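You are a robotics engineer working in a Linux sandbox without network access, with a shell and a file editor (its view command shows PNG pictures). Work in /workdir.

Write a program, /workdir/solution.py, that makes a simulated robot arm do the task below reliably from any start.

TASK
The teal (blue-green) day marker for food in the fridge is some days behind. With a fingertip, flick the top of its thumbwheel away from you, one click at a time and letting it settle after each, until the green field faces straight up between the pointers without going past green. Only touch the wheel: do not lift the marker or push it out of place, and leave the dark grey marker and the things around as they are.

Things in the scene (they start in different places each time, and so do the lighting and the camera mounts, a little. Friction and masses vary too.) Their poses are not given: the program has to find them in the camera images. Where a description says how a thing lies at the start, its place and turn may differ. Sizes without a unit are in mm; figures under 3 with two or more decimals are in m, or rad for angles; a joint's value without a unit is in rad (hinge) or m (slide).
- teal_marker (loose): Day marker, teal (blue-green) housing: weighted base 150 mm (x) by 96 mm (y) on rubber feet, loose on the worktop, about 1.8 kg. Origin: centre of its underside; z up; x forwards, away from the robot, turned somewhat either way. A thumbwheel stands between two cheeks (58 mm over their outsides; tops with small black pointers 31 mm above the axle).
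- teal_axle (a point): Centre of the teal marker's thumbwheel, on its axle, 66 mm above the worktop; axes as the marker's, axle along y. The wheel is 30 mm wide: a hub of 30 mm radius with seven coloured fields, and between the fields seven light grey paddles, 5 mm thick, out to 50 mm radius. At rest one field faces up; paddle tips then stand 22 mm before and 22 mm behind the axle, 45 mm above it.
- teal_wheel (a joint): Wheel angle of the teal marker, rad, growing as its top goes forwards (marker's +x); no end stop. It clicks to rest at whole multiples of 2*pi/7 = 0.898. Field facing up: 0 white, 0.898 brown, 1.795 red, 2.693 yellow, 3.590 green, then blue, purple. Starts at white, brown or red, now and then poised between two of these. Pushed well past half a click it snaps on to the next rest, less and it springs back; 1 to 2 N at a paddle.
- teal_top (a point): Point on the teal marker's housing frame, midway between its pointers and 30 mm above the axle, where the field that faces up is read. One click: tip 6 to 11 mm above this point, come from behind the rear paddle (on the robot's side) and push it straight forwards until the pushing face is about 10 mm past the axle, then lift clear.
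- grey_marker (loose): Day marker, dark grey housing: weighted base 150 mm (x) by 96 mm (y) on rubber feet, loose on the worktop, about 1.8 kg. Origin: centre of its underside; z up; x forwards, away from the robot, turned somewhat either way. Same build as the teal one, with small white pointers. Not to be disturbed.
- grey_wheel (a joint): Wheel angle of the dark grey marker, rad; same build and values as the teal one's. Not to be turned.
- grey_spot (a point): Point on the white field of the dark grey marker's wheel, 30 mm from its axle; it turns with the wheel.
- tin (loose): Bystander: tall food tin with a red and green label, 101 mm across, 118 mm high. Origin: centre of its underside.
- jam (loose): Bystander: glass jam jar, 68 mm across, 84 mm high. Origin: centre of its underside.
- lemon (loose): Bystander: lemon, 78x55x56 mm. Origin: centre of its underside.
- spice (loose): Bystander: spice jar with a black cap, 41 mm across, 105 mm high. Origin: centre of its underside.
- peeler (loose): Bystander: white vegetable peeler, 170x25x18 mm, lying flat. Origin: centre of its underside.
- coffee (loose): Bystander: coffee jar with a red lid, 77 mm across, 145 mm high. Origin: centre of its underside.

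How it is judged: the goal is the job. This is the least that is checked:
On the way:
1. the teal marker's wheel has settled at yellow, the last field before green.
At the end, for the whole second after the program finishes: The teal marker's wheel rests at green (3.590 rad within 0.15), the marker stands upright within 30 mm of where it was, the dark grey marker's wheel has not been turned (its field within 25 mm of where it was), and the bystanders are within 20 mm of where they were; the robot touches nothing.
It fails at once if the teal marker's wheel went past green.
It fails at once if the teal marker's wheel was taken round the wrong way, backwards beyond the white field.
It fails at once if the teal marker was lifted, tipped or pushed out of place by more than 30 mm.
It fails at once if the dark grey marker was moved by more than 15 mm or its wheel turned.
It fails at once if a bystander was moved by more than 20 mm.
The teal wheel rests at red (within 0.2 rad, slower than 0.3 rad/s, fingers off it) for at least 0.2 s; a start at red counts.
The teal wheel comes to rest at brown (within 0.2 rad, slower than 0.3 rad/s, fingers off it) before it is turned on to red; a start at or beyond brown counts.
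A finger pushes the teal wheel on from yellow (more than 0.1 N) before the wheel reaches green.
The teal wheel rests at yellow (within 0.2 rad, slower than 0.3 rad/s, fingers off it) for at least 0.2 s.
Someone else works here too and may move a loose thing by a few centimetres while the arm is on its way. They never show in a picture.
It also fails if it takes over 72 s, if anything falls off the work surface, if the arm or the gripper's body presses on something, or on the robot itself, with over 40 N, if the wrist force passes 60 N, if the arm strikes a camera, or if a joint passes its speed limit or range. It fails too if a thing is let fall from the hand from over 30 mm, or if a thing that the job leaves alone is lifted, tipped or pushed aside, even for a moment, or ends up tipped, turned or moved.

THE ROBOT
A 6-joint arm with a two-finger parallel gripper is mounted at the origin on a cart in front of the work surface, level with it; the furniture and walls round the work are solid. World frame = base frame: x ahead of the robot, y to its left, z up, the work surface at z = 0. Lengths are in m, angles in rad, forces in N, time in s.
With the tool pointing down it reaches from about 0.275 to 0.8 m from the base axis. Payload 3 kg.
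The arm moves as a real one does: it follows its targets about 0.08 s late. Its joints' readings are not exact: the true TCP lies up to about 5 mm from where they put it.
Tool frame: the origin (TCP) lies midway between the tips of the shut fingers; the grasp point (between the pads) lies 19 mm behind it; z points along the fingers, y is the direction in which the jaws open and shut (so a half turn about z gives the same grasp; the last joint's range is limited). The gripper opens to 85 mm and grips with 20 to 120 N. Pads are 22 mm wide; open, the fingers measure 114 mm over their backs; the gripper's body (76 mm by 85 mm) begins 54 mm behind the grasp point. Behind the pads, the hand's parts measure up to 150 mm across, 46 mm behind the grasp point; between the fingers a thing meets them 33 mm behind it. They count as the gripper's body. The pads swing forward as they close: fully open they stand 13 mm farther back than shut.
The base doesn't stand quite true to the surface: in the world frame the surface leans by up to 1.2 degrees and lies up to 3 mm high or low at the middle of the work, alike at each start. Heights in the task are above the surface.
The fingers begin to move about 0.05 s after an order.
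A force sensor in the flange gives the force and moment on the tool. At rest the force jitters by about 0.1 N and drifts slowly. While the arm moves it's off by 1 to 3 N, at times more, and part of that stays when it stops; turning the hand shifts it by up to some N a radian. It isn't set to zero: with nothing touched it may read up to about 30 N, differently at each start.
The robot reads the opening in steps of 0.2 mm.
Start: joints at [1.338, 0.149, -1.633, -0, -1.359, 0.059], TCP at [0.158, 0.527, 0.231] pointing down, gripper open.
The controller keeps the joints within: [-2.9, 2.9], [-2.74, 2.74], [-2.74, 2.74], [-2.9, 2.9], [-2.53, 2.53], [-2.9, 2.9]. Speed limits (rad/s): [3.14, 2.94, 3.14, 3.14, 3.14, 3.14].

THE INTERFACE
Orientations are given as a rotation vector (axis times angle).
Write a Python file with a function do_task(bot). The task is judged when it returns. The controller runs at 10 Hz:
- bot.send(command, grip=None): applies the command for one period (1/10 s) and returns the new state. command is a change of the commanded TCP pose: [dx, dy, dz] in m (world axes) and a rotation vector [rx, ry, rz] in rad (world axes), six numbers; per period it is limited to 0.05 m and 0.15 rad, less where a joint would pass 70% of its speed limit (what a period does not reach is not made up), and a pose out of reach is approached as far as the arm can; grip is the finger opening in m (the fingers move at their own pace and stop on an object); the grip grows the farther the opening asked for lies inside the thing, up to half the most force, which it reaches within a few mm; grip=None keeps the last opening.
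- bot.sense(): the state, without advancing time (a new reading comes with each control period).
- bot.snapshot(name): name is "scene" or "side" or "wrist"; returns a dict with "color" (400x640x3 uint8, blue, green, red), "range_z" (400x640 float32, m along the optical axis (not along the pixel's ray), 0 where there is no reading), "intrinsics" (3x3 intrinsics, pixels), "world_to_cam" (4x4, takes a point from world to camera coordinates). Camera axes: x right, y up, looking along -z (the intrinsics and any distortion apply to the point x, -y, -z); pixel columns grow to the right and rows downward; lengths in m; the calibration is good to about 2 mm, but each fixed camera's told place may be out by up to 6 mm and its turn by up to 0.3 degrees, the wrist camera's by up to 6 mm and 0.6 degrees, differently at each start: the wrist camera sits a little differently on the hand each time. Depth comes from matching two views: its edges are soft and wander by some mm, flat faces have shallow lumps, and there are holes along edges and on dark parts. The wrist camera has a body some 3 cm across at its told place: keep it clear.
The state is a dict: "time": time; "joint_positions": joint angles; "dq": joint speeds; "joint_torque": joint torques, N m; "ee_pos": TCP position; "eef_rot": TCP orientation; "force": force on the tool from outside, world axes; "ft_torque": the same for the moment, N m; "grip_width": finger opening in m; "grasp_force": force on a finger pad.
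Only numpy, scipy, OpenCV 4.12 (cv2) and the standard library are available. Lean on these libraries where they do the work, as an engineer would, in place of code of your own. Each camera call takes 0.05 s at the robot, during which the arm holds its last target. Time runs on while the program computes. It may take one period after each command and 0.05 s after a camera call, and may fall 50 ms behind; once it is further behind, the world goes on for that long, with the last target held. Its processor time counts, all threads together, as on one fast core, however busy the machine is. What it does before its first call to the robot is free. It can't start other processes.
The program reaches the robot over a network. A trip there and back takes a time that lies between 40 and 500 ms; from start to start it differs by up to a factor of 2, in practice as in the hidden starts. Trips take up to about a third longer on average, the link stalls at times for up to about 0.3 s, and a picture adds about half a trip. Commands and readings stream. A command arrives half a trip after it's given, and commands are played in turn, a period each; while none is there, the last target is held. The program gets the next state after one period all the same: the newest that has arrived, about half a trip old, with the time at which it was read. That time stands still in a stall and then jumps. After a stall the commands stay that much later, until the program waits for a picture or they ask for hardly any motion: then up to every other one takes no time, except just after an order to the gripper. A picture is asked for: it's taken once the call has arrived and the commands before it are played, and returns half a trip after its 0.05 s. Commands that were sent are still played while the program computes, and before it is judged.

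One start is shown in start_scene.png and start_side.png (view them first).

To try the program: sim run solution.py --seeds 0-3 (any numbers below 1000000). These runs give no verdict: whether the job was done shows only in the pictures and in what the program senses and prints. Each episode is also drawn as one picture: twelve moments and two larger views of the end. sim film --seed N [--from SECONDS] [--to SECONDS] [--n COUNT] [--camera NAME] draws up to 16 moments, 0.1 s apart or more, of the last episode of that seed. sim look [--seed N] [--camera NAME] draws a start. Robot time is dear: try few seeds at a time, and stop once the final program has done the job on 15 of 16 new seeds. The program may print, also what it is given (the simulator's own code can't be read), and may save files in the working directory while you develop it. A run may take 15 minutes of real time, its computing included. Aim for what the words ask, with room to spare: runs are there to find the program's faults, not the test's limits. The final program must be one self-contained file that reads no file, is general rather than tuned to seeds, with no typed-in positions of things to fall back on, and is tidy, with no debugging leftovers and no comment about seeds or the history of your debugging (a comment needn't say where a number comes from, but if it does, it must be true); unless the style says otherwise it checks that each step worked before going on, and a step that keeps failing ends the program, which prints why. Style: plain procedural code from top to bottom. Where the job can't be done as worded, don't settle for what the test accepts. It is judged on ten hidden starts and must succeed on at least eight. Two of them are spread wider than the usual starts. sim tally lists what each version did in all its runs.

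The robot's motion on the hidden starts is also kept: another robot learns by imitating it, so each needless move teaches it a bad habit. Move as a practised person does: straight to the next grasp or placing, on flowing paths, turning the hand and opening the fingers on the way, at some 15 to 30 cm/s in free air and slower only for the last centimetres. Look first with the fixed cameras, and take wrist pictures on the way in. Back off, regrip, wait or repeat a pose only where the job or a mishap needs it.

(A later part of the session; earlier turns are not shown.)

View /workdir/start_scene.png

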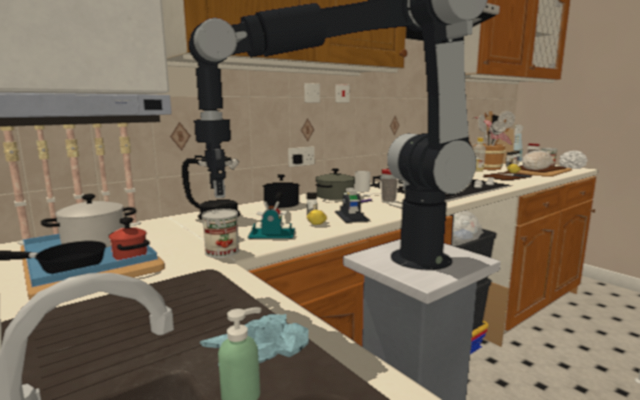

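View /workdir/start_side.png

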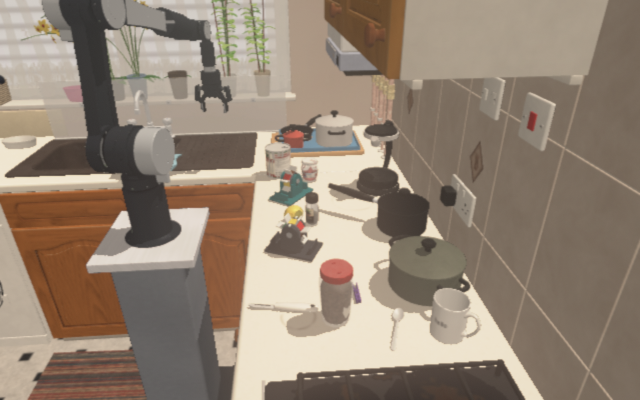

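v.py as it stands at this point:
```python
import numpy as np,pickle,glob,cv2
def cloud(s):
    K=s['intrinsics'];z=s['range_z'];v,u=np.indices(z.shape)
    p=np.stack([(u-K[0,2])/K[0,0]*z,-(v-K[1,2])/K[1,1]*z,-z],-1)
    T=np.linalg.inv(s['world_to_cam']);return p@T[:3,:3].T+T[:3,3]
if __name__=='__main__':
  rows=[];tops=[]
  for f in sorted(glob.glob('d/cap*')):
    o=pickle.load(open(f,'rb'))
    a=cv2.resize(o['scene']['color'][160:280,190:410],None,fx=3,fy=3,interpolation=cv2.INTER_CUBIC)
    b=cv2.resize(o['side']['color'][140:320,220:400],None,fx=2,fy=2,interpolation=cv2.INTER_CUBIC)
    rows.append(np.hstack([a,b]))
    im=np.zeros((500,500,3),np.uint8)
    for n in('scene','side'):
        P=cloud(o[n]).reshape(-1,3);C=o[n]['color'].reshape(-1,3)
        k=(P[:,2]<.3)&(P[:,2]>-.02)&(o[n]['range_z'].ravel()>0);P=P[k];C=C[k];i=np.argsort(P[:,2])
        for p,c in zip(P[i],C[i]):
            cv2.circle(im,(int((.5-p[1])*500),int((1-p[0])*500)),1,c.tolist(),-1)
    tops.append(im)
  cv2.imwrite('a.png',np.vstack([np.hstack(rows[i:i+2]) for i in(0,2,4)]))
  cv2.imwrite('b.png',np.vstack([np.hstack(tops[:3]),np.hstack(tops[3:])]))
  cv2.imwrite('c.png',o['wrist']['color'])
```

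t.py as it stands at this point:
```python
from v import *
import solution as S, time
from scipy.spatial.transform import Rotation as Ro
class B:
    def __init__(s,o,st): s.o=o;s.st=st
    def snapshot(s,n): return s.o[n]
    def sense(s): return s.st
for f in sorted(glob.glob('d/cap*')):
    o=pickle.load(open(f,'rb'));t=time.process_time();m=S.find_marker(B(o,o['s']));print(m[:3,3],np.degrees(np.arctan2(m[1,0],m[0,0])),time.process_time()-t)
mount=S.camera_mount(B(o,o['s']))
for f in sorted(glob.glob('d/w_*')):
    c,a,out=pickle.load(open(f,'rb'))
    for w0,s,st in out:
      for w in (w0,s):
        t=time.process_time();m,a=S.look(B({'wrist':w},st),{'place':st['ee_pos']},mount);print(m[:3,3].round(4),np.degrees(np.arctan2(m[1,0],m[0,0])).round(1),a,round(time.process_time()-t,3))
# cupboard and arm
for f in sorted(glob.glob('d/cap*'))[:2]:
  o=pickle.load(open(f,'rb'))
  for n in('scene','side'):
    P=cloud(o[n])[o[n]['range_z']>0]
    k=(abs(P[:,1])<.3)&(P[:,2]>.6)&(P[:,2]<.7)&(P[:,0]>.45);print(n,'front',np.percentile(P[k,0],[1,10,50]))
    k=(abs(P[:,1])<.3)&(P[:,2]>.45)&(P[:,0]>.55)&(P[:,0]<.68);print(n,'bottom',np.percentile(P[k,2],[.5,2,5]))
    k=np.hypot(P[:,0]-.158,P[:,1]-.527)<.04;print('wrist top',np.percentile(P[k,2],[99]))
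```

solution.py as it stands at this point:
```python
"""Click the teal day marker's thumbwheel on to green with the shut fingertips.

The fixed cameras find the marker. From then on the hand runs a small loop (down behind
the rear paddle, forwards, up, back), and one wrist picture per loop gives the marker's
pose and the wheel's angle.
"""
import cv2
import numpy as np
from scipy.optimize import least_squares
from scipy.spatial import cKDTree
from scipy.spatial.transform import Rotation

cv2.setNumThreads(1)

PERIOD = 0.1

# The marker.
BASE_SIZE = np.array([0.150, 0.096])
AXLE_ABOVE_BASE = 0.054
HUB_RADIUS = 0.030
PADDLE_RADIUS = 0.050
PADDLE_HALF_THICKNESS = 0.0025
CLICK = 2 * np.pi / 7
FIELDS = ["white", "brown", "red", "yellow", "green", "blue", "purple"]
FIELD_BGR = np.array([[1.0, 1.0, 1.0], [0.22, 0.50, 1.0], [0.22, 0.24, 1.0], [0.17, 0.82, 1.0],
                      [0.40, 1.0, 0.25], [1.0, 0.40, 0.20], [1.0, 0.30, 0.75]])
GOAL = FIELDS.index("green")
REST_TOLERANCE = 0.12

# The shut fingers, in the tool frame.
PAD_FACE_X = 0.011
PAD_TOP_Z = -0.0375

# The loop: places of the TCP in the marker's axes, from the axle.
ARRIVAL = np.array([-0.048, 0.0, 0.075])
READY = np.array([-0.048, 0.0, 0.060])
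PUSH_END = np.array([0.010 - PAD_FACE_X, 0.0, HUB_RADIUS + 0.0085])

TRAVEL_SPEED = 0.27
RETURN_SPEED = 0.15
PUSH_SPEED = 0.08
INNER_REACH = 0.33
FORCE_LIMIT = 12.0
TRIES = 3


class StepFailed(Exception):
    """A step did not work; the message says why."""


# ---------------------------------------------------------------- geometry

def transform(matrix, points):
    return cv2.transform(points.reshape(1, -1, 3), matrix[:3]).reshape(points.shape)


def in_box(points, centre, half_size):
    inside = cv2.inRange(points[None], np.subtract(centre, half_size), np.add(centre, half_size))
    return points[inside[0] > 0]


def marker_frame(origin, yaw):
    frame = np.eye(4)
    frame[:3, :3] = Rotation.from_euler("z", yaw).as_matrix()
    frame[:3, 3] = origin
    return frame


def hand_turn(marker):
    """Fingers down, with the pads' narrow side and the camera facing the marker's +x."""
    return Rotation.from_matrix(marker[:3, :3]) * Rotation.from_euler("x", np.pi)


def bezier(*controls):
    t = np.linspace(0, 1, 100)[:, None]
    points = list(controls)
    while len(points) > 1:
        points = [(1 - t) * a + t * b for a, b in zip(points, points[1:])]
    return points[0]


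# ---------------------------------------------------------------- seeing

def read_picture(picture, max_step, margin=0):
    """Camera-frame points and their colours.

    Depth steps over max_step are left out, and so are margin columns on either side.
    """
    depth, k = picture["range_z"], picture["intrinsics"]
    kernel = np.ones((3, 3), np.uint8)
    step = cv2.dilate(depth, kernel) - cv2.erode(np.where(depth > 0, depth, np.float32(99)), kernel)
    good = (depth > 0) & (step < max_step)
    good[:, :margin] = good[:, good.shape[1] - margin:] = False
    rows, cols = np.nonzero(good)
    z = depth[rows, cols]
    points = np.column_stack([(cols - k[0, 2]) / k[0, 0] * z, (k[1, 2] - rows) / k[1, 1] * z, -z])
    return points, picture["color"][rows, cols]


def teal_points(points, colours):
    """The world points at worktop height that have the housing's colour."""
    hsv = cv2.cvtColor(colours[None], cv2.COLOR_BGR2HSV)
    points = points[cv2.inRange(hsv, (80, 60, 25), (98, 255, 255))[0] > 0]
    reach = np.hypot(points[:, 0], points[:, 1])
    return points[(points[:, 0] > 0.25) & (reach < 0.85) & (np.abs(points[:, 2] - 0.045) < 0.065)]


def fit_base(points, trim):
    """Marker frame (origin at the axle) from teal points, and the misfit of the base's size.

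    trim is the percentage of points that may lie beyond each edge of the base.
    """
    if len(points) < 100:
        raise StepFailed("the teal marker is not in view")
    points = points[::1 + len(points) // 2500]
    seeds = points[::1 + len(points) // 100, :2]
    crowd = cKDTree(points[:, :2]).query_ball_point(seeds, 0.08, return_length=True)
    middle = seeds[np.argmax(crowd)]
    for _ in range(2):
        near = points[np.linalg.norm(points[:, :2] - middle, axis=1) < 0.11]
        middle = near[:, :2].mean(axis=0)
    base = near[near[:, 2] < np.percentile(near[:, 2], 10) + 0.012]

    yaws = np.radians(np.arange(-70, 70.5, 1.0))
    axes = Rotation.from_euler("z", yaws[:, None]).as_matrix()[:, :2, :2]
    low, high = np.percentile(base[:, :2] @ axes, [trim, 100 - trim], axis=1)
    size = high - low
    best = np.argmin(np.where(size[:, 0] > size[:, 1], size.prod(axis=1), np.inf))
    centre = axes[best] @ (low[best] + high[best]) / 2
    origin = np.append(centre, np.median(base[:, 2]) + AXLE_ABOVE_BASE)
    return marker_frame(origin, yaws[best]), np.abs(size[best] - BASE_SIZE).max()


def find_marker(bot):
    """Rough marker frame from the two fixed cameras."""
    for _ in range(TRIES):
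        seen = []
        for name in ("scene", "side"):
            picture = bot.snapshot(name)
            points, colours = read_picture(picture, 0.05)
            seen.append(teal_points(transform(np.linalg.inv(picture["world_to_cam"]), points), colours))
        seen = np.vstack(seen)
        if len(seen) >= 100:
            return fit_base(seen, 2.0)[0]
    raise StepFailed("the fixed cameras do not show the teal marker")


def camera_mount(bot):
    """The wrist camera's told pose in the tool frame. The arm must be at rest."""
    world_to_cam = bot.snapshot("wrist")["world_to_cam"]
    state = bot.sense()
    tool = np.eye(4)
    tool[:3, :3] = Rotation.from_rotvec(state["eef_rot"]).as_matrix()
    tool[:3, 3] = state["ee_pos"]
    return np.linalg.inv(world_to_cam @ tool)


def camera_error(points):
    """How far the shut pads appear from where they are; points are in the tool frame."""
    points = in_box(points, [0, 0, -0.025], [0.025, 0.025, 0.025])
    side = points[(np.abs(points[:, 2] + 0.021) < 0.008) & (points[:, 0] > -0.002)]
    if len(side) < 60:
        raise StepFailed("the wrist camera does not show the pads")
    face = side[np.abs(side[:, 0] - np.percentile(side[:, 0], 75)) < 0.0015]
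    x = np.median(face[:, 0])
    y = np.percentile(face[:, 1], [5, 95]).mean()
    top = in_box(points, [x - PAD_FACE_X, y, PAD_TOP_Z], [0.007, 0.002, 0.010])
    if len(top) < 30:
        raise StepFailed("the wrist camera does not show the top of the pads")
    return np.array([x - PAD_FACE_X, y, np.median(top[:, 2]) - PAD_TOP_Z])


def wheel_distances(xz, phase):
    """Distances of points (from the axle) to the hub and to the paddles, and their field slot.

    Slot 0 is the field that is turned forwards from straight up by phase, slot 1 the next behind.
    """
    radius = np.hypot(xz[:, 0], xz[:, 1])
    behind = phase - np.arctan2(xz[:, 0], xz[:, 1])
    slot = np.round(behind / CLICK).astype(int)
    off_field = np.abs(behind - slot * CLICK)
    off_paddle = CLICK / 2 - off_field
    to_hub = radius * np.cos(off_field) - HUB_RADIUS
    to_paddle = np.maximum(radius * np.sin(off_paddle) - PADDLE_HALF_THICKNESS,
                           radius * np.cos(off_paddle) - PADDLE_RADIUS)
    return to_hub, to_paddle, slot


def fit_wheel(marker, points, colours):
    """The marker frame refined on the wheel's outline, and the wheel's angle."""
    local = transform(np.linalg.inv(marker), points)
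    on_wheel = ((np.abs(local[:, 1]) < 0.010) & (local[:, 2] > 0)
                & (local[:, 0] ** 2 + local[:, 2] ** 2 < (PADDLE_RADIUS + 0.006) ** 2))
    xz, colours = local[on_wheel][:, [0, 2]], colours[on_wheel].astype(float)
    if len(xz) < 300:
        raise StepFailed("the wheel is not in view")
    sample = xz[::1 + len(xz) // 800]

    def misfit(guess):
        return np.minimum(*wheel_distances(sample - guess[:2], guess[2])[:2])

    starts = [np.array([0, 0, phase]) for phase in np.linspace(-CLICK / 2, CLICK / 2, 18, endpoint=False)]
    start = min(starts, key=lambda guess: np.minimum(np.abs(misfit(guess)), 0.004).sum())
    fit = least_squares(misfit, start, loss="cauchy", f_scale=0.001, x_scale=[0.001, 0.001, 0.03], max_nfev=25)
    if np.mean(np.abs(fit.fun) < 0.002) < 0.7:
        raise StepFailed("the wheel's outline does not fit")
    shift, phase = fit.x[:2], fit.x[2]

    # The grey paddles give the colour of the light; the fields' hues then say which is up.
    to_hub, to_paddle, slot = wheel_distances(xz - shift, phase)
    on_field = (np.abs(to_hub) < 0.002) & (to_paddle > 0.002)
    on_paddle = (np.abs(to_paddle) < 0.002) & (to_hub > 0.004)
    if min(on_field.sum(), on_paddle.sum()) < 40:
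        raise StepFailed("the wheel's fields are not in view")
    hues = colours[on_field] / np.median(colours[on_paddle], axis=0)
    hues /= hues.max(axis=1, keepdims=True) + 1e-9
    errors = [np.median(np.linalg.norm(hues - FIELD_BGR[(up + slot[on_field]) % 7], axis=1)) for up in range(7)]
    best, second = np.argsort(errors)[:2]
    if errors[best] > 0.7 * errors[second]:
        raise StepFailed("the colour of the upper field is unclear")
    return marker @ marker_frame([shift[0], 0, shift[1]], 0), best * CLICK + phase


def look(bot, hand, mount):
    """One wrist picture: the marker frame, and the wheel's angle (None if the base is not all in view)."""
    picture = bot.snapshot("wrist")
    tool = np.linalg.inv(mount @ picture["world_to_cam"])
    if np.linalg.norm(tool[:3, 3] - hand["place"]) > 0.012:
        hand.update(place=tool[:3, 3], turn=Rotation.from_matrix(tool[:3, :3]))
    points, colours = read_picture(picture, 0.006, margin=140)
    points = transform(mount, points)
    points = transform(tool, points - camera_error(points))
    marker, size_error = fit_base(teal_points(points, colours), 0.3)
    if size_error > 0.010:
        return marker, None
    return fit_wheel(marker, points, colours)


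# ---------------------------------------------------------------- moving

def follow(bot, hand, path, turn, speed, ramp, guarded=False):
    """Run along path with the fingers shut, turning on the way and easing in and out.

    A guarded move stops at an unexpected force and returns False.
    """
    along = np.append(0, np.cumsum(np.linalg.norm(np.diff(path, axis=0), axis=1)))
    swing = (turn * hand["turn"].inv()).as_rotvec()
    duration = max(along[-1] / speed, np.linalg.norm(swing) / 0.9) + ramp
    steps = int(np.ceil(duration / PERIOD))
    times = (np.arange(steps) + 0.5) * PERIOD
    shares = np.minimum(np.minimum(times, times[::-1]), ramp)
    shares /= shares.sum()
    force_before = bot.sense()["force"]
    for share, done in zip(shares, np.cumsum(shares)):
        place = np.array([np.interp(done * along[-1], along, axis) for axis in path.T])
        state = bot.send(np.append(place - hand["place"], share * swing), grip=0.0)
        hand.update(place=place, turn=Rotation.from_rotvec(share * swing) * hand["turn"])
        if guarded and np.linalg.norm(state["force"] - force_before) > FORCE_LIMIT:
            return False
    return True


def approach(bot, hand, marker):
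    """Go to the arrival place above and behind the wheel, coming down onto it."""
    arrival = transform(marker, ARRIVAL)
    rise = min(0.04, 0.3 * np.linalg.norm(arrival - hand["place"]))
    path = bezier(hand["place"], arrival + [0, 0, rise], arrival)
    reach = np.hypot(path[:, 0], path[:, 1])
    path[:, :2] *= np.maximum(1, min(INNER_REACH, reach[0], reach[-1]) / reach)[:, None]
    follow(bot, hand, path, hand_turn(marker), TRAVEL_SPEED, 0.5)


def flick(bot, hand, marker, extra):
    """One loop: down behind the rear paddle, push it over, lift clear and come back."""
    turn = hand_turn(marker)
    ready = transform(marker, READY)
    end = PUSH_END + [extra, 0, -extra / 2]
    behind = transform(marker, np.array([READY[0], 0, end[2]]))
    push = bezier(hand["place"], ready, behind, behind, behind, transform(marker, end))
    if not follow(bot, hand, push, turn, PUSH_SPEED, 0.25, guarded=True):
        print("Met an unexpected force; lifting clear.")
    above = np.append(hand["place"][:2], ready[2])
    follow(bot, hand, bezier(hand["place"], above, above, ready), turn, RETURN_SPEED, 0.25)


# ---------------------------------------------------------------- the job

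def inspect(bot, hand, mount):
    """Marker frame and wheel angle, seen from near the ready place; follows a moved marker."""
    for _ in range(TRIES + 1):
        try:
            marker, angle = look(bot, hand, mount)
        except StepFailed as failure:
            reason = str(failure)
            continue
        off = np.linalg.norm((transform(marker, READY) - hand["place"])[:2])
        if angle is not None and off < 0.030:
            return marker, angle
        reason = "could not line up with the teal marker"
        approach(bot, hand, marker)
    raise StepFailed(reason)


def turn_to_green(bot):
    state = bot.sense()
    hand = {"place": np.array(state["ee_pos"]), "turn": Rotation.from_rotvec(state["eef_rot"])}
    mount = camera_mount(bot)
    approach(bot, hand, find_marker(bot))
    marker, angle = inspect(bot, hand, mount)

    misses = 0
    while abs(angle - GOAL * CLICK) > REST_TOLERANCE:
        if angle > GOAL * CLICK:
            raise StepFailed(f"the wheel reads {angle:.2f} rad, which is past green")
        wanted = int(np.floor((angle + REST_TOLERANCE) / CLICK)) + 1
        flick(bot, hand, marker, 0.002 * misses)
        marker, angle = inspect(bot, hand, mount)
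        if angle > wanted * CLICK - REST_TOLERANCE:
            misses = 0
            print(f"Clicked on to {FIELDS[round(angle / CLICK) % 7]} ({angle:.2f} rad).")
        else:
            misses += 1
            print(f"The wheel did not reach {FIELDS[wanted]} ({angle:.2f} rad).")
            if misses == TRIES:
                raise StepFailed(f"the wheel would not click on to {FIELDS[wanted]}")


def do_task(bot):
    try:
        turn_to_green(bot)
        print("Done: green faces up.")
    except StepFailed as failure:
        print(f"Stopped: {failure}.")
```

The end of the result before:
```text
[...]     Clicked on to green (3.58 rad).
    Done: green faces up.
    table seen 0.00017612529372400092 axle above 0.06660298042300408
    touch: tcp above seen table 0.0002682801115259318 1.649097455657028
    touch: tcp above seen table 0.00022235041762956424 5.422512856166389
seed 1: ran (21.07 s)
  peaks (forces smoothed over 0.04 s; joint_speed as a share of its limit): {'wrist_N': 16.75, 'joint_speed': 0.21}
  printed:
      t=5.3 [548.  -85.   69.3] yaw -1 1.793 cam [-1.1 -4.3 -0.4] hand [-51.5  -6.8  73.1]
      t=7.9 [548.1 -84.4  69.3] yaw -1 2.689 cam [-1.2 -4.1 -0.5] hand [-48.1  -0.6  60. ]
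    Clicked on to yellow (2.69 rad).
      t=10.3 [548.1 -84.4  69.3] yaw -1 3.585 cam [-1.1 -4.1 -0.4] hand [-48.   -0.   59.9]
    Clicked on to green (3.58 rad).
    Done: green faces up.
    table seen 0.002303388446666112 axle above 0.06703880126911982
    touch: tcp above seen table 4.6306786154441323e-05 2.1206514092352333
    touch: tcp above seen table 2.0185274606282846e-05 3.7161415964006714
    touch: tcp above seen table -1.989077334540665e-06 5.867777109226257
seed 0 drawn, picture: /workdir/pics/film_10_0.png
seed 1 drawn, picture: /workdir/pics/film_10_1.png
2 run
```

```bash
cd /workdir; cat solution.py devtail.py > dev.py; sim run dev.py --seeds 2-7
```

```text
seed 2: ran (16.11 s)
  peaks (forces smoothed over 0.04 s; joint_speed as a share of its limit): {'wrist_N': 4.58, 'joint_speed': 0.25}
  printed:
      t=5.3 [ 440.3 -230.7   72.6] yaw 15 0.515 cam [-3.3  0.7  1.2] hand [-51.9   6.3  73.9]
      t=7.8 [ 440.1 -230.9   72.5] yaw 15 0.902 cam [-3.2  0.6  1.2] hand [-47.8   0.2  60.1]
    Clicked on to brown (0.90 rad).
      t=10.1 [ 440.1 -230.6   72.5] yaw 15 1.801 cam [-3.3  0.8  1.3] hand [-48.   -0.3  60. ]
    Clicked on to red (1.80 rad).
      t=12.4 [ 440.2 -230.8   72.5] yaw 15 2.695 cam [-3.2  0.8  1.2] hand [-48.1   0.2  60. ]
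    Clicked on to yellow (2.70 rad).
      t=14.7 [ 440.  -230.7   72.4] yaw 15 3.597 cam [-3.2  0.8  1.2] hand [-47.8  -0.2  60. ]
    Clicked on to green (3.60 rad).
    Done: green faces up.
seed 3: ran (10.12 s)
  peaks (forces smoothed over 0.04 s; joint_speed as a share of its limit): {'wrist_N': 4.65, 'joint_speed': 0.2}
  printed:
      t=3.9 [412.8 180.5  66.6] yaw 32 1.799 cam [ 1.5  0.1 -1.9] hand [-54.1  -1.5  71.8]
      t=6.4 [412.6 180.5  66.6] yaw 32 2.698 cam [ 1.5  0.1 -1.8] hand [-47.9  -0.1  60. ]
    Clicked on to yellow (2.70 rad).
      t=8.7 [412.7 180.5  66.5] yaw 32 3.596 cam [ 1.5  0.2 -1.9] hand [-48.1  -0.   60.1]
    Clicked on to green (3.60 rad).
    Done: green faces up.
seed 4: stopped at 6.12 s: the program stopped with an error, or used up its computing time (6.12 s)
  peaks (forces smoothed over 0.04 s; joint_speed as a share of its limit): {'wrist_N': 1.84, 'joint_speed': 0.21}
  printed:
    Traceback (most recent call last):
      File "/workdir/dev.py", line 371, in do_task
        pickle.dump((r.pics,r.log),open('/workdir/d/r_%.0f_%.0f.pkl'%(G['m'][0,3]*1e3,G['m'][1,3]*1e3),'wb'))
                                                                      ~^^^^^
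    KeyError: 'm'
      look failed the colour of the upper field is unclear
      look failed the colour of the upper field is unclear
      look failed the colour of the upper field is unclear
      look failed the colour of the upper field is unclear
    Stopped: the colour of the upper field is unclear.
seed 5: stopped at 6.37 s: the program stopped with an error, or used up its computing time (6.37 s)
  peaks (forces smoothed over 0.04 s; joint_speed as a share of its limit): {'wrist_N': 1.5, 'joint_speed': 0.26}
  printed:
    Traceback (most recent call last):
      File "/workdir/dev.py", line 371, in do_task
        pickle.dump((r.pics,r.log),open('/workdir/d/r_%.0f_%.0f.pkl'%(G['m'][0,3]*1e3,G['m'][1,3]*1e3),'wb'))
                                                                      ~^^^^^
    KeyError: 'm'
      look failed the colour of the upper field is unclear
      look failed the colour of the upper field is unclear
      look failed the colour of the upper field is unclear
      look failed the colour of the upper field is unclear
    Stopped: the colour of the upper field is unclear.
seed 6: stopped at 7.32 s: the program stopped with an error, or used up its computing time (7.32 s)
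  peaks (forces smoothed over 0.04 s; joint_speed as a share of its limit): {'wrist_N': 0.74, 'joint_speed': 0.24}
  printed:
    Traceback (most recent call last):
      File "/workdir/dev.py", line 371, in do_task
        pickle.dump((r.pics,r.log),open('/workdir/d/r_%.0f_%.0f.pkl'%(G['m'][0,3]*1e3,G['m'][1,3]*1e3),'wb'))
                                                                      ~^^^^^
    KeyError: 'm'
      look failed the colour of the upper field is unclear
      look failed the colour of the upper field is unclear
      look failed the colour of the upper field is unclear
      look failed the colour of the upper field is unclear
    Stopped: the colour of the upper field is unclear.
seed 7: stopped at 5.53 s: the program stopped with an error, or used up its computing time (5.53 s)
  peaks (forces smoothed over 0.04 s; joint_speed as a share of its limit): {'wrist_N': 0.84, 'joint_speed': 0.24}
  printed:
    Traceback (most recent call last):
      File "/workdir/dev.py", line 371, in do_task
        pickle.dump((r.pics,r.log),open('/workdir/d/r_%.0f_%.0f.pkl'%(G['m'][0,3]*1e3,G['m'][1,3]*1e3),'wb'))
                                                                      ~^^^^^
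    KeyError: 'm'
      look failed the colour of the upper field is unclear
      look failed the colour of the upper field is unclear
      look failed the colour of the upper field is unclear
      look failed the colour of the upper field is unclear
    Stopped: the colour of the upper field is unclear.
seed 2 drawn, picture: /workdir/pics/film_16_2.png
seed 3 drawn, picture: /workdir/pics/film_16_3.png
seed 4 drawn, picture: /workdir/pics/film_16_4.png
seed 5 drawn, picture: /workdir/pics/film_16_5.png
seed 6 drawn, picture: /workdir/pics/film_16_6.png
seed 7 drawn, picture: /workdir/pics/film_16_7.png
6 run
```

```bash
cd /workdir; sed -i "s/^G={}/G={'m':np.random.default_rng(int(_t.time()*1e3)).random((4,4))+1}/" devtail.py; cat solution.py devtail.py > dev.py; sim run dev.py --seeds 4-5 | grep -v failed; cat > col.py <<'E'
from v import *
import solution as S, re, os
src=open('solution.py').read().replace("    best, second = np.argsort(errors)[:2]\n","    best, second = np.argsort(errors)[:2]\n    print('  ph %.2f'%phase,FIELDS[best],np.round(np.sort(errors)[:2],2),'pad',np.median(colours[on_paddle],axis=0),[(int(s),int((slot[on_field]==s).sum()),np.median(colours[on_field][slot[on_field]==s],axis=0).tolist(),np.median(hues[slot[on_field]==s],axis=0).round(2).tolist()) for s in np.unique(slot[on_field])])\n")
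exec(src)
class B:
    def __init__(s,o,st): s.o=o;s.st=st
    def snapshot(s,n): return s.o[n]
    def sense(s): return s.st
o=pickle.load(open(sorted(glob.glob('d/cap*'))[0],'rb'));mount=camera_mount(B(o,o['s']))
if __name__=='__main__':
  ims=[]
  for f in sorted(glob.glob('d/r_*'),key=os.path.getmtime):
    pics,log=pickle.load(open(f,'rb'));print(f)
    for n,p,i in pics[3:]:
        ims.append(p['color'][20:300,220:420])
        try: look(B({'wrist':p},None),{'place':np.zeros(3)},mount)
        except StepFailed as e: print(e)
  ims+=[ims[0]*0]*(-len(ims)%9)
  cv2.imwrite('a.png',np.vstack([np.hstack(ims[i:i+9]) for i in range(0,len(ims),9)]))
E
python3 col.py
```

View /workdir/a.png

```text
seed 4: ran (7.42 s)
  peaks (forces smoothed over 0.04 s; joint_speed as a share of its limit): {'wrist_N': 1.84, 'joint_speed': 0.21}
  printed:
    Stopped: the colour of the upper field is unclear.
seed 5: ran (7.67 s)
  peaks (forces smoothed over 0.04 s; joint_speed as a share of its limit): {'wrist_N': 1.5, 'joint_speed': 0.26}
  printed:
    Stopped: the colour of the upper field is unclear.
seed 4 drawn, picture: /workdir/pics/film_18_4.png
seed 5 drawn, picture: /workdir/pics/film_18_5.png
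2 run
d/r_548_-84.pkl
  ph -0.00 red [0.1  0.21] pad [148. 165. 175.] [(-1, 232, [43.0, 56.0, 79.0], [0.64, 0.75, 1.0]), (0, 1085, [45.0, 52.0, 183.0], [0.29, 0.3, 1.0])]
  ph -0.00 yellow [0.19 0.44] pad [151. 168. 179.] [(-1, 357, [45.0, 54.0, 157.0], [0.34, 0.37, 1.0]), (0, 1197, [60.0, 181.0, 210.0], [0.34, 0.92, 1.0])]
  ph -0.01 green [0.25 0.71] pad [152. 170. 180.] [(-1, 340, [56.0, 153.0, 187.0], [0.35, 0.87, 1.0]), (0, 1195, [67.0, 129.0, 60.0], [0.58, 1.0, 0.44])]
d/r_414_174.pkl
  ph 0.01 red [0.02 0.25] pad [135. 140. 142.] [(-1, 167, [20.0, 38.0, 65.0], [0.33, 0.59, 1.0]), (0, 1088, [45.0, 49.0, 202.0], [0.23, 0.25, 1.0])]
  ph -0.01 yellow [0.13 0.39] pad [126. 132. 133.] [(-1, 355, [20.0, 23.0, 136.0], [0.17, 0.18, 1.0]), (0, 1238, [61.0, 196.0, 223.0], [0.29, 0.89, 1.0])]
  ph -0.01 green [0.2  0.75] pad [127. 133. 134.] [(-1, 348, [38.0, 141.0, 164.0], [0.25, 0.87, 1.0]), (0, 1233, [75.0, 142.0, 55.0], [0.56, 1.0, 0.38])]
d/r_413_181.pkl
  ph 0.00 red [0.1  0.21] pad [140. 149. 152.] [(-1, 158, [23.0, 44.0, 76.0], [0.32, 0.59, 1.0]), (0, 1112, [63.0, 70.0, 233.0], [0.29, 0.31, 1.0])]
  ph 0.01 yellow [0.1  0.48] pad [138. 147. 150.] [(-1, 312, [26.0, 29.0, 158.0], [0.18, 0.19, 1.0]), (0, 1206, [28.0, 91.0, 111.0], [0.28, 0.84, 1.0])]
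  ph 0.01 green [0.17 0.74] pad [139. 147. 150.] [(-1, 320, [42.0, 150.0, 184.0], [0.25, 0.83, 1.0]), (0, 1215, [41.0, 80.0, 29.0], [0.54, 1.0, 0.36])]
d/r_440_-231.pkl
  ph -0.38 brown [0.02 0.74] pad [163. 173. 178.] [(-1, 949, [191.0, 203.0, 207.0], [1.0, 1.0, 0.99]), (0, 851, [21.0, 40.0, 75.0], [0.31, 0.56, 1.0])]
  ph 0.00 brown [0.16 0.3 ] pad [169. 179. 184.] [(-1, 315, [163.0, 173.0, 176.0], [1.0, 1.0, 0.99]), (0, 1188, [29.0, 51.0, 89.0], [0.35, 0.59, 1.0])]
  ph 0.01 red [0.04 0.3 ] pad [169. 180. 185.] [(-1, 329, [19.0, 38.0, 70.0], [0.3, 0.56, 1.0]), (0, 1184, [31.0, 35.0, 172.0], [0.2, 0.21, 1.0])]
  ph 0.00 yellow [0.09 0.36] pad [167. 178. 183.] [(-1, 315, [20.0, 23.0, 138.0], [0.16, 0.17, 1.0]), (0, 1190, [50.0, 175.0, 210.0], [0.26, 0.86, 1.0])]
  ph 0.01 green [0.18 0.76] pad [167. 178. 183.] [(-1, 318, [38.0, 144.0, 174.0], [0.24, 0.85, 1.0]), (0, 1187, [69.0, 134.0, 50.0], [0.55, 1.0, 0.37])]
d/r_1660_1855.pkl
  ph 0.00 red [0.15 0.19] pad [145. 160. 167.] [(-1, 73, [21.0, 44.0, 88.0], [0.28, 0.55, 1.0]), (0, 1051, [67.0, 77.0, 234.0], [0.33, 0.34, 1.0])]
the colour of the upper field is unclear
  ph 0.00 red [0.15 0.19] pad [144. 158. 166.] [(-1, 119, [23.0, 46.0, 87.0], [0.3, 0.56, 1.0]), (0, 1060, [66.0, 76.0, 234.0], [0.33, 0.34, 1.0])]
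the colour of the upper field is unclear
  ph 0.00 red [0.14 0.19] pad [144. 158. 165.] [(-1, 116, [23.0, 46.0, 87.0], [0.3, 0.55, 1.0]), (0, 1055, [66.0, 76.0, 234.0], [0.32, 0.34, 1.0]), (1, 1, [124.0, 141.0, 148.0], [0.96, 0.99, 1.0])]
the colour of the upper field is unclear
  ph 0.00 red [0.14 0.2 ] pad [143. 158. 165.] [(-1, 114, [23.0, 46.0, 87.0], [0.3, 0.55, 1.0]), (0, 1048, [66.0, 76.0, 234.0], [0.33, 0.34, 1.0])]
the colour of the upper field is unclear
d/r_1580_1755.pkl
  ph -0.00 brown [0.34 0.38] pad [200.  213.  216.5] [(-1, 82, [188.0, 198.0, 206.0], [0.99, 0.98, 1.0]), (0, 1019, [60.0, 83.0, 125.0], [0.52, 0.68, 1.0]), (1, 1, [201.0, 204.0, 216.0], [1.0, 0.95, 0.99])]
the colour of the upper field is unclear
  ph 0.00 brown [0.34 0.37] pad [199. 209. 215.] [(-1, 88, [190.0, 199.0, 207.0], [0.99, 0.99, 1.0]), (0, 1075, [60.0, 83.0, 125.0], [0.51, 0.68, 1.0]), (1, 1, [231.0, 234.0, 229.0], [1.0, 0.96, 0.92])]
the colour of the upper field is unclear
  ph -0.00 brown [0.34 0.37] pad [184.  193.5 198. ] [(-1, 79, [189.0, 198.0, 207.0], [0.98, 0.98, 1.0]), (0, 1069, [60.0, 83.0, 125.0], [0.51, 0.68, 1.0])]
the colour of the upper field is unclear
  ph -0.00 brown [0.34 0.37] pad [184.5 194.5 199.5] [(-1, 74, [189.0, 199.0, 207.0], [0.99, 0.99, 1.0]), (0, 1062, [60.0, 83.0, 125.0], [0.51, 0.68, 1.0]), (1, 1, [197.0, 200.0, 214.0], [1.0, 0.96, 1.0])]
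the colour of the upper field is unclear
```

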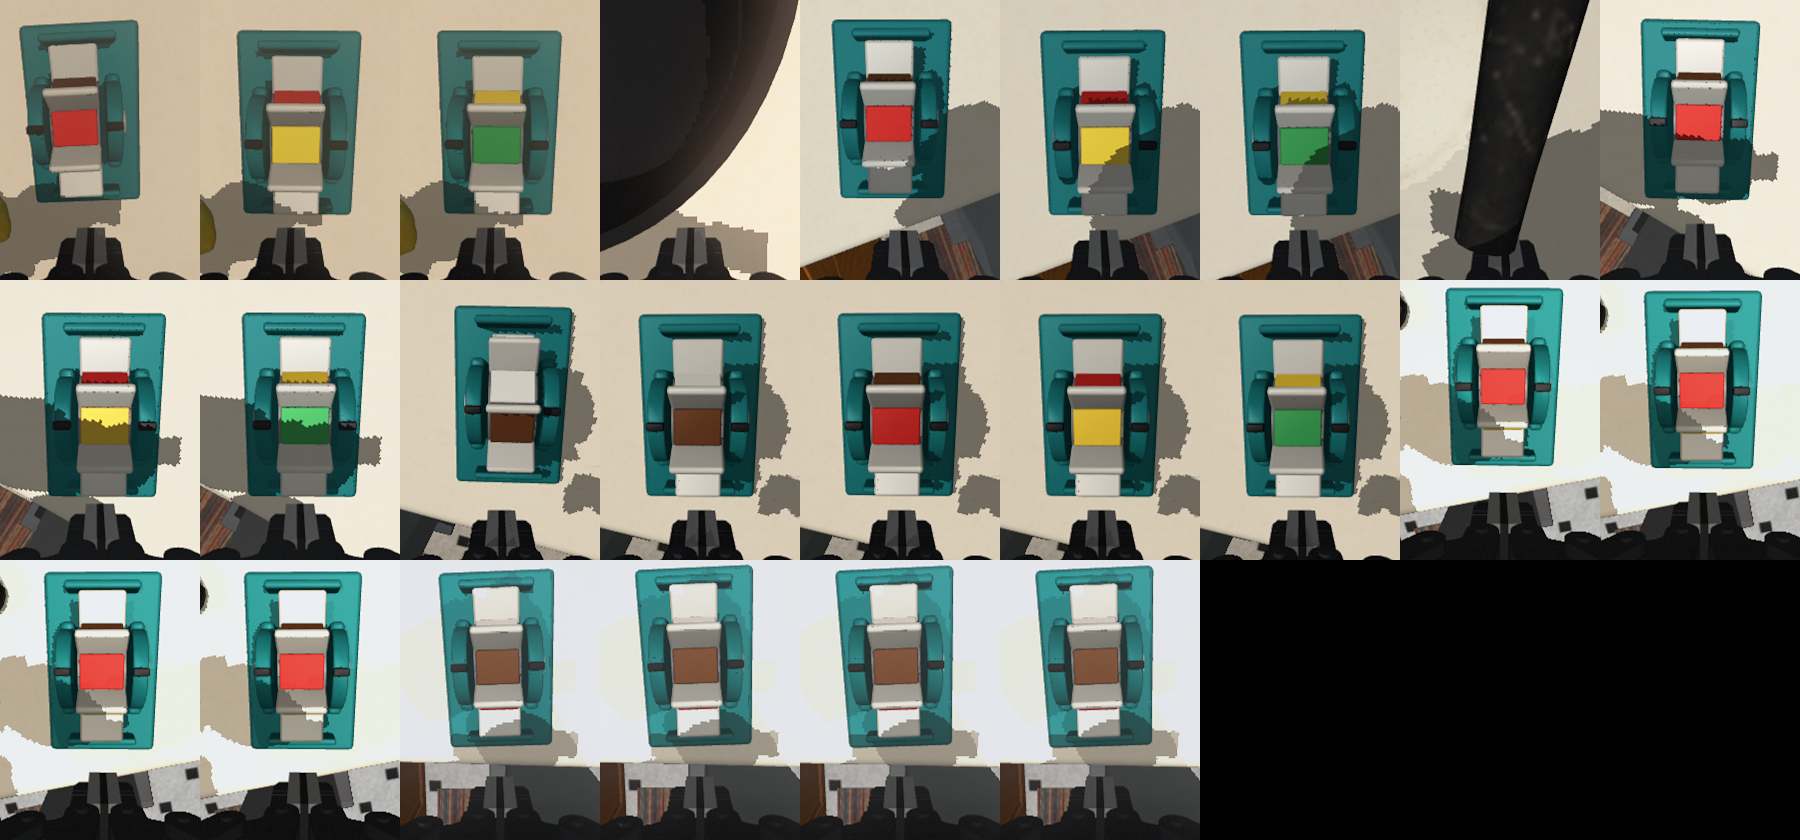

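```bash
cd /workdir; python3 - <<'E'
s=open('solution.py').read()
a=s.index("FIELD_BGR =");b=s.index("GOAL =")
s=s[:a]+"FIELD_HUES = np.array([21, 2, 49, 137, 225, 280])  # degrees, brown to purple\n"+s[b:]
a=s.index("    # The grey paddles give");b=s.index("def look(")
s=s[:a]+'''    to_hub, to_paddle, slot = wheel_distances(xz - shift, phase)
    on_field = (np.abs(to_hub) < 0.002) & (to_paddle > 0.002)
    on_paddle = (np.abs(to_paddle) < 0.002) & (to_hub > 0.004)
    if min(on_field.sum(), on_paddle.sum()) < 40:
        raise StepFailed("the wheel's fields are not in view")
    fields = name_fields(colours[on_field], np.median(colours[on_paddle], axis=0))
    votes = np.bincount((fields - slot[on_field]) % len(FIELDS))
    if votes.max() < 0.6 * votes.sum():
        raise StepFailed("the colour of the upper field is unclear")
    return marker @ marker_frame([shift[0], 0, shift[1]], 0), np.argmax(votes) * CLICK + phase


'''+s[b:]
s=s.replace('''def fit_wheel(''','''def name_fields(colours, grey):
    """Index into FIELDS for each colour; grey is how the paddles look in the same light."""
    hue, saturation, _ = cv2.cvtColor(np.float32(colours / grey)[None], cv2.COLOR_BGR2HSV)[0].T
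    nearest = np.argmin(np.abs((hue[:, None] - FIELD_HUES + 180) % 360 - 180), axis=1)
    return np.where(saturation < 0.17, 0, nearest + 1)


def fit_wheel(''')
s=s.replace('''    hsv = cv2.cvtColor(colours[None], cv2.COLOR_BGR2HSV)
    points = points[cv2.inRange(hsv, (80, 60, 25), (98, 255, 255))[0] > 0]
''','''    hue, saturation, value = cv2.cvtColor(colours[None], cv2.COLOR_BGR2HSV)[0].T
    chroma = saturation / 255 * value
    points = points[(hue >= 79) & (hue <= 99) & (saturation > 45) & (chroma > 14)]
''')
s=s.replace("ARRIVAL = np.array([-0.048","ARRIVAL = np.array([-0.042")
s=s.replace('''def flick(bot, hand, marker, extra):
    """One loop: down behind the rear paddle, push it over, lift clear and come back."""
    turn = hand_turn(marker)
    ready = transform(marker, READY)
    end = PUSH_END + [extra, 0, -extra / 2]
''','''def flick(bot, hand, marker, past_rest, extra):
    """One loop: down behind the rear paddle, push it over, lift clear and come back.

    past_rest is how far the wheel stands beyond its last rest; extra lengthens the push.
    """
    turn = hand_turn(marker)
    ready = transform(marker, READY)
    end = PUSH_END + [extra, 0, -extra / 2]
    # A poised wheel holds the following paddle high, and the tip has to pass over it.
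    lean = 1.5 * CLICK - past_rest
    following_top = PADDLE_RADIUS * np.cos(lean) + PADDLE_HALF_THICKNESS * np.sin(lean)
    end[2] = np.clip(following_top + 0.004, end[2], HIGHEST_PUSH)
''')
s=s.replace("\nTRAVEL_SPEED =","HIGHEST_PUSH = 0.043\n\nTRAVEL_SPEED =",1)
s=s.replace("flick(bot, hand, marker, 0.002 * misses)","flick(bot, hand, marker, angle - (wanted - 1) * CLICK, 0.002 * misses)")
s=s.replace("FIELDS[round(angle / CLICK) % 7]","FIELDS[round(angle / CLICK) % len(FIELDS)]")
open('solution.py','w').write(s)
s=open('col.py').read()
a=s.index("src=");b=s.index("exec(")
s=s[:a]+'''src=open('solution.py').read().replace("    if votes.max() <","    print('  ph %.2f'%phase,FIELDS[votes.argmax()],round(votes.max()/votes.sum(),2),'inl',np.mean(np.abs(fit.fun) < 0.002).round(2),shift.round(4))\\n    if votes.max() <").replace("    if size_error >","    print('  size %.4f'%size_error,end='')\\n    if size_error >")\n'''+s[b:]
open('col.py','w').write(s)
E
python3 col.py; python3 t.py | head -6; cat solution.py devtail.py > dev.py;  sim run dev.py --seeds 4-11
```

```text
d/r_548_-84.pkl
  size 0.0040  ph -0.00 red 0.98 inl 0.99 [-0.0004 -0.0001]
  size 0.0050  ph -0.00 yellow 1.0 inl 0.99 [-0.0011  0.0001]
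  size 0.0052  ph -0.00 green 0.99 inl 1.0 [-0.0013  0.0002]
  size 0.1433d/r_414_174.pkl
  size 0.0045  ph 0.00 red 0.99 inl 1.0 [-0.0009 -0.    ]
  size 0.0044  ph -0.01 yellow 1.0 inl 0.99 [-0.0011  0.    ]
  size 0.0046  ph -0.01 green 1.0 inl 1.0 [-0.0011  0.    ]
  size 0.1417d/r_413_181.pkl
  size 0.0044  ph 0.00 red 0.99 inl 1.0 [-0.0005  0.0004]
  size 0.0043  ph 0.01 yellow 1.0 inl 1.0 [-0.0007  0.0004]
  size 0.0041  ph 0.01 green 1.0 inl 1.0 [-0.0005  0.0004]
d/r_440_-231.pkl
  size 0.0043  ph -0.38 brown 1.0 inl 1.0 [-0.0005  0.0005]
  size 0.0045  ph 0.00 brown 1.0 inl 1.0 [-0.0007  0.0001]
  size 0.0045  ph 0.01 red 0.99 inl 1.0 [-0.0008  0.0001]
  size 0.0053  ph 0.00 yellow 1.0 inl 0.99 [-0.001   0.0001]
  size 0.0051  ph 0.00 green 1.0 inl 0.99 [-0.0008  0.0001]
d/r_1660_1855.pkl
  size 0.0035  ph 0.00 red 0.98 inl 0.99 [-0.0011  0.0001]
  size 0.0037  ph 0.00 red 0.98 inl 0.99 [-0.0008  0.0002]
  size 0.0033  ph 0.00 red 0.98 inl 1.0 [-0.0007  0.0002]
  size 0.0033  ph 0.00 red 0.98 inl 0.99 [-0.0008  0.0001]
d/r_1580_1755.pkl
  size 0.0035  ph -0.00 brown 1.0 inl 1.0 [-0.0003  0.0003]
  size 0.0026  ph -0.00 brown 1.0 inl 1.0 [-0.0002  0.0002]
  size 0.0033  ph -0.00 brown 1.0 inl 0.99 [-0.0002  0.0002]
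  size 0.0031  ph -0.00 brown 1.0 inl 1.0 [-0.0002  0.0002]
[0.40851861 0.17610736 0.06309894] 31.0 0.13629570099999988
[ 0.43464829 -0.22460019  0.07221115] 15.999999999999996 0.095526832
[0.40416721 0.1690724  0.06461258] -19.0 0.08903623000000005
[ 0.54493312 -0.09393957  0.06719479] -2.0 0.08045914500000029
[ 0.40752655 -0.10131613  0.07439909] -13.999999999999998 0.08643930900000019
[0.39066791 0.14729793 0.06827872] 2.0 0.056100014999999726
seed 4: ran (13.17 s)
  peaks (forces smoothed over 0.04 s; joint_speed as a share of its limit): {'wrist_N': 4.22, 'joint_speed': 0.21}
  printed:
      t=4.3 [404.5 149.1  67.1] yaw 4 0.898 cam [2.3 0.1 5.3] hand [-55.9  -0.3  76.2]
      t=6.9 [404.3 148.8  67.1] yaw 4 1.794 cam [2.3 0.2 5.3] hand [-47.8   0.2  60. ]
    Clicked on to red (1.79 rad).
      t=9.3 [404.3 148.5  67.1] yaw 4 2.69 cam [2.4 0.1 5.4] hand [-48.    0.3  60. ]
    Clicked on to yellow (2.69 rad).
      t=11.7 [404.3 148.6  67.1] yaw 4 3.588 cam [2.4 0.  5.3] hand [-47.9  -0.1  60.1]
    Clicked on to green (3.59 rad).
    Done: green faces up.
seed 5: ran (11.13 s)
  peaks (forces smoothed over 0.04 s; joint_speed as a share of its limit): {'wrist_N': 4.86, 'joint_speed': 0.26}
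  printed:
      t=4.9 [ 414.9 -103.4   70.9] yaw -12 1.798 cam [5.1 1.5 3.2] hand [-49.9   1.9  77.9]
      t=7.4 [ 414.6 -103.5   70.8] yaw -12 2.685 cam [5.1 1.4 3.3] hand [-47.8   0.1  60.1]
    Clicked on to yellow (2.68 rad).
      t=9.7 [ 414.7 -103.5   70.7] yaw -12 3.58 cam [5.1 1.6 3.1] hand [-48.1  -0.1  60.1]
    Clicked on to green (3.58 rad).
    Done: green faces up.
seed 6: ran (14.36 s)
  peaks (forces smoothed over 0.04 s; joint_speed as a share of its limit): {'wrist_N': 4.26, 'joint_speed': 0.24}
  printed:
      t=5.7 [ 494.7 -199.    71.4] yaw 37 0.92 cam [ 1.   1.7 -3.7] hand [-37.6   5.7  76.1]
      t=8.2 [ 494.3 -199.1   71.3] yaw 37 1.81 cam [ 1.1  1.9 -3.8] hand [-47.6  -0.2  60.1]
    Clicked on to red (1.81 rad).
      t=10.5 [ 494.6 -199.3   71.3] yaw 37 2.703 cam [ 1.1  1.7 -3.7] hand [-48.1   0.3  60. ]
    Clicked on to yellow (2.70 rad).
      t=12.9 [ 494.4 -199.1   71.3] yaw 37 3.602 cam [ 1.1  1.8 -3.7] hand [-48.   -0.2  60. ]
    Clicked on to green (3.60 rad).
    Done: green faces up.
seed 7: ran (12.54 s)
  peaks (forces smoothed over 0.04 s; joint_speed as a share of its limit): {'wrist_N': 4.43, 'joint_speed': 0.24}
  printed:
      t=4.4 [471.7 -97.9  70.1] yaw -20 0.895 cam [ 1.  -1.8 -0.7] hand [-50.4  -0.7  74. ]
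      t=6.8 [471.7 -97.9  70. ] yaw -20 1.79 cam [ 1.  -1.8 -0.7] hand [-48.    0.   60.1]
    Clicked on to red (1.79 rad).
      t=8.9 [471.9 -98.2  69.9] yaw -20 2.685 cam [ 1.  -1.7 -0.8] hand [-48.3   0.2  60.1]
    Clicked on to yellow (2.68 rad).
      t=11.2 [471.6 -98.1  69.9] yaw -20 3.585 cam [ 1.  -1.8 -0.8] hand [-47.7   0.   60. ]
    Clicked on to green (3.59 rad).
    Done: green faces up.
seed 8: ran (11.82 s)
  peaks (forces smoothed over 0.04 s; joint_speed as a share of its limit): {'wrist_N': 4.35, 'joint_speed': 0.16}
  printed:
      t=3.6 [494.2 317.1  63.9] yaw 3 0.897 cam [-0.4 -2.  -0.8] hand [-46.3  -4.3  69.3]
      t=6.0 [494.1 316.9  63.9] yaw 3 1.793 cam [-0.3 -2.  -0.8] hand [-47.9   0.2  60. ]
    Clicked on to red (1.79 rad).
      t=8.2 [494.1 316.9  63.9] yaw 3 2.69 cam [-0.4 -2.4 -0.8] hand [-48.    0.1  60. ]
    Clicked on to yellow (2.69 rad).
      t=10.4 [494.2 316.8  63.9] yaw 3 3.588 cam [-0.4 -2.2 -0.7] hand [-48.    0.1  60. ]
    Clicked on to green (3.59 rad).
    Done: green faces up.
seed 9: ran (12.88 s)
  peaks (forces smoothed over 0.04 s; joint_speed as a share of its limit): {'wrist_N': 4.2, 'joint_speed': 0.24}
  printed:
      t=4.6 [ 484.  -115.1   70.6] yaw 4 0.888 cam [ 1.   2.5 -0.9] hand [-55.    3.8  74.2]
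      t=7.1 [ 483.7 -115.3   70.6] yaw 4 1.785 cam [ 1.1  2.3 -0.8] hand [-47.7   0.2  60. ]
    Clicked on to red (1.79 rad).
      t=9.3 [ 483.5 -115.1   70.5] yaw 4 2.682 cam [ 1.1  2.4 -0.9] hand [-47.9  -0.2  60.1]
    Clicked on to yellow (2.68 rad).
      t=11.5 [ 483.6 -115.3   70.5] yaw 4 3.583 cam [ 1.   2.3 -0.9] hand [-48.1   0.2  60. ]
    Clicked on to green (3.58 rad).
    Done: green faces up.
seed 10: ran (13.18 s)
  peaks (forces smoothed over 0.04 s; joint_speed as a share of its limit): {'wrist_N': 4.41, 'joint_speed': 0.25}
  printed:
      t=4.7 [ 468.5 -186.    71.2] yaw 14 0.899 cam [-2.5 -3.8  3.7] hand [-48.9  14.6  74.5]
      t=7.3 [ 468.1 -186.7   71.4] yaw 14 1.797 cam [-2.5 -3.8  3.8] hand [-47.5   0.5  59.7]
    Clicked on to red (1.80 rad).
      t=9.5 [ 468.2 -186.6   71.4] yaw 14 2.693 cam [-2.5 -3.8  3.8] hand [-48.1  -0.   60. ]
    Clicked on to yellow (2.69 rad).
      t=11.8 [ 468.1 -186.4   71.4] yaw 14 3.592 cam [-2.5 -3.7  3.8] hand [-48.   -0.2  60. ]
    Clicked on to green (3.59 rad).
    Done: green faces up.
seed 11: ran (11.93 s)
  peaks (forces smoothed over 0.04 s; joint_speed as a share of its limit): {'wrist_N': 4.62, 'joint_speed': 0.17}
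  printed:
      t=3.5 [423.8 263.2  65.4] yaw 1 0.908 cam [-3.6  1.5  2.4] hand [-52.5   0.6  73.2]
      t=6.0 [423.8 263.1  65.4] yaw 1 1.795 cam [-3.6  1.5  2.4] hand [-48.    0.1  60. ]
    Clicked on to red (1.80 rad).
      t=8.3 [423.8 263.   65.4] yaw 1 2.691 cam [-3.6  1.5  2.4] hand [-48.    0.1  60. ]
    Clicked on to yellow (2.69 rad).
      t=10.5 [423.8 263.1  65.5] yaw 2 3.588 cam [-3.6  1.5  2.4] hand [-48.1   0.7  59.9]
    Clicked on to green (3.59 rad).
    Done: green faces up.
seed 4 drawn, picture: /workdir/pics/film_26_4.png
seed 5 drawn, picture: /workdir/pics/film_26_5.png
seed 6 drawn, picture: /workdir/pics/film_26_6.png
seed 7 drawn, picture: /workdir/pics/film_26_7.png
seed 8 drawn, picture: /workdir/pics/film_26_8.png
seed 9 drawn, picture: /workdir/pics/film_26_9.png
seed 10 drawn, picture: /workdir/pics/film_26_10.png
seed 11 drawn, picture: /workdir/pics/film_26_11.png
8 run
```

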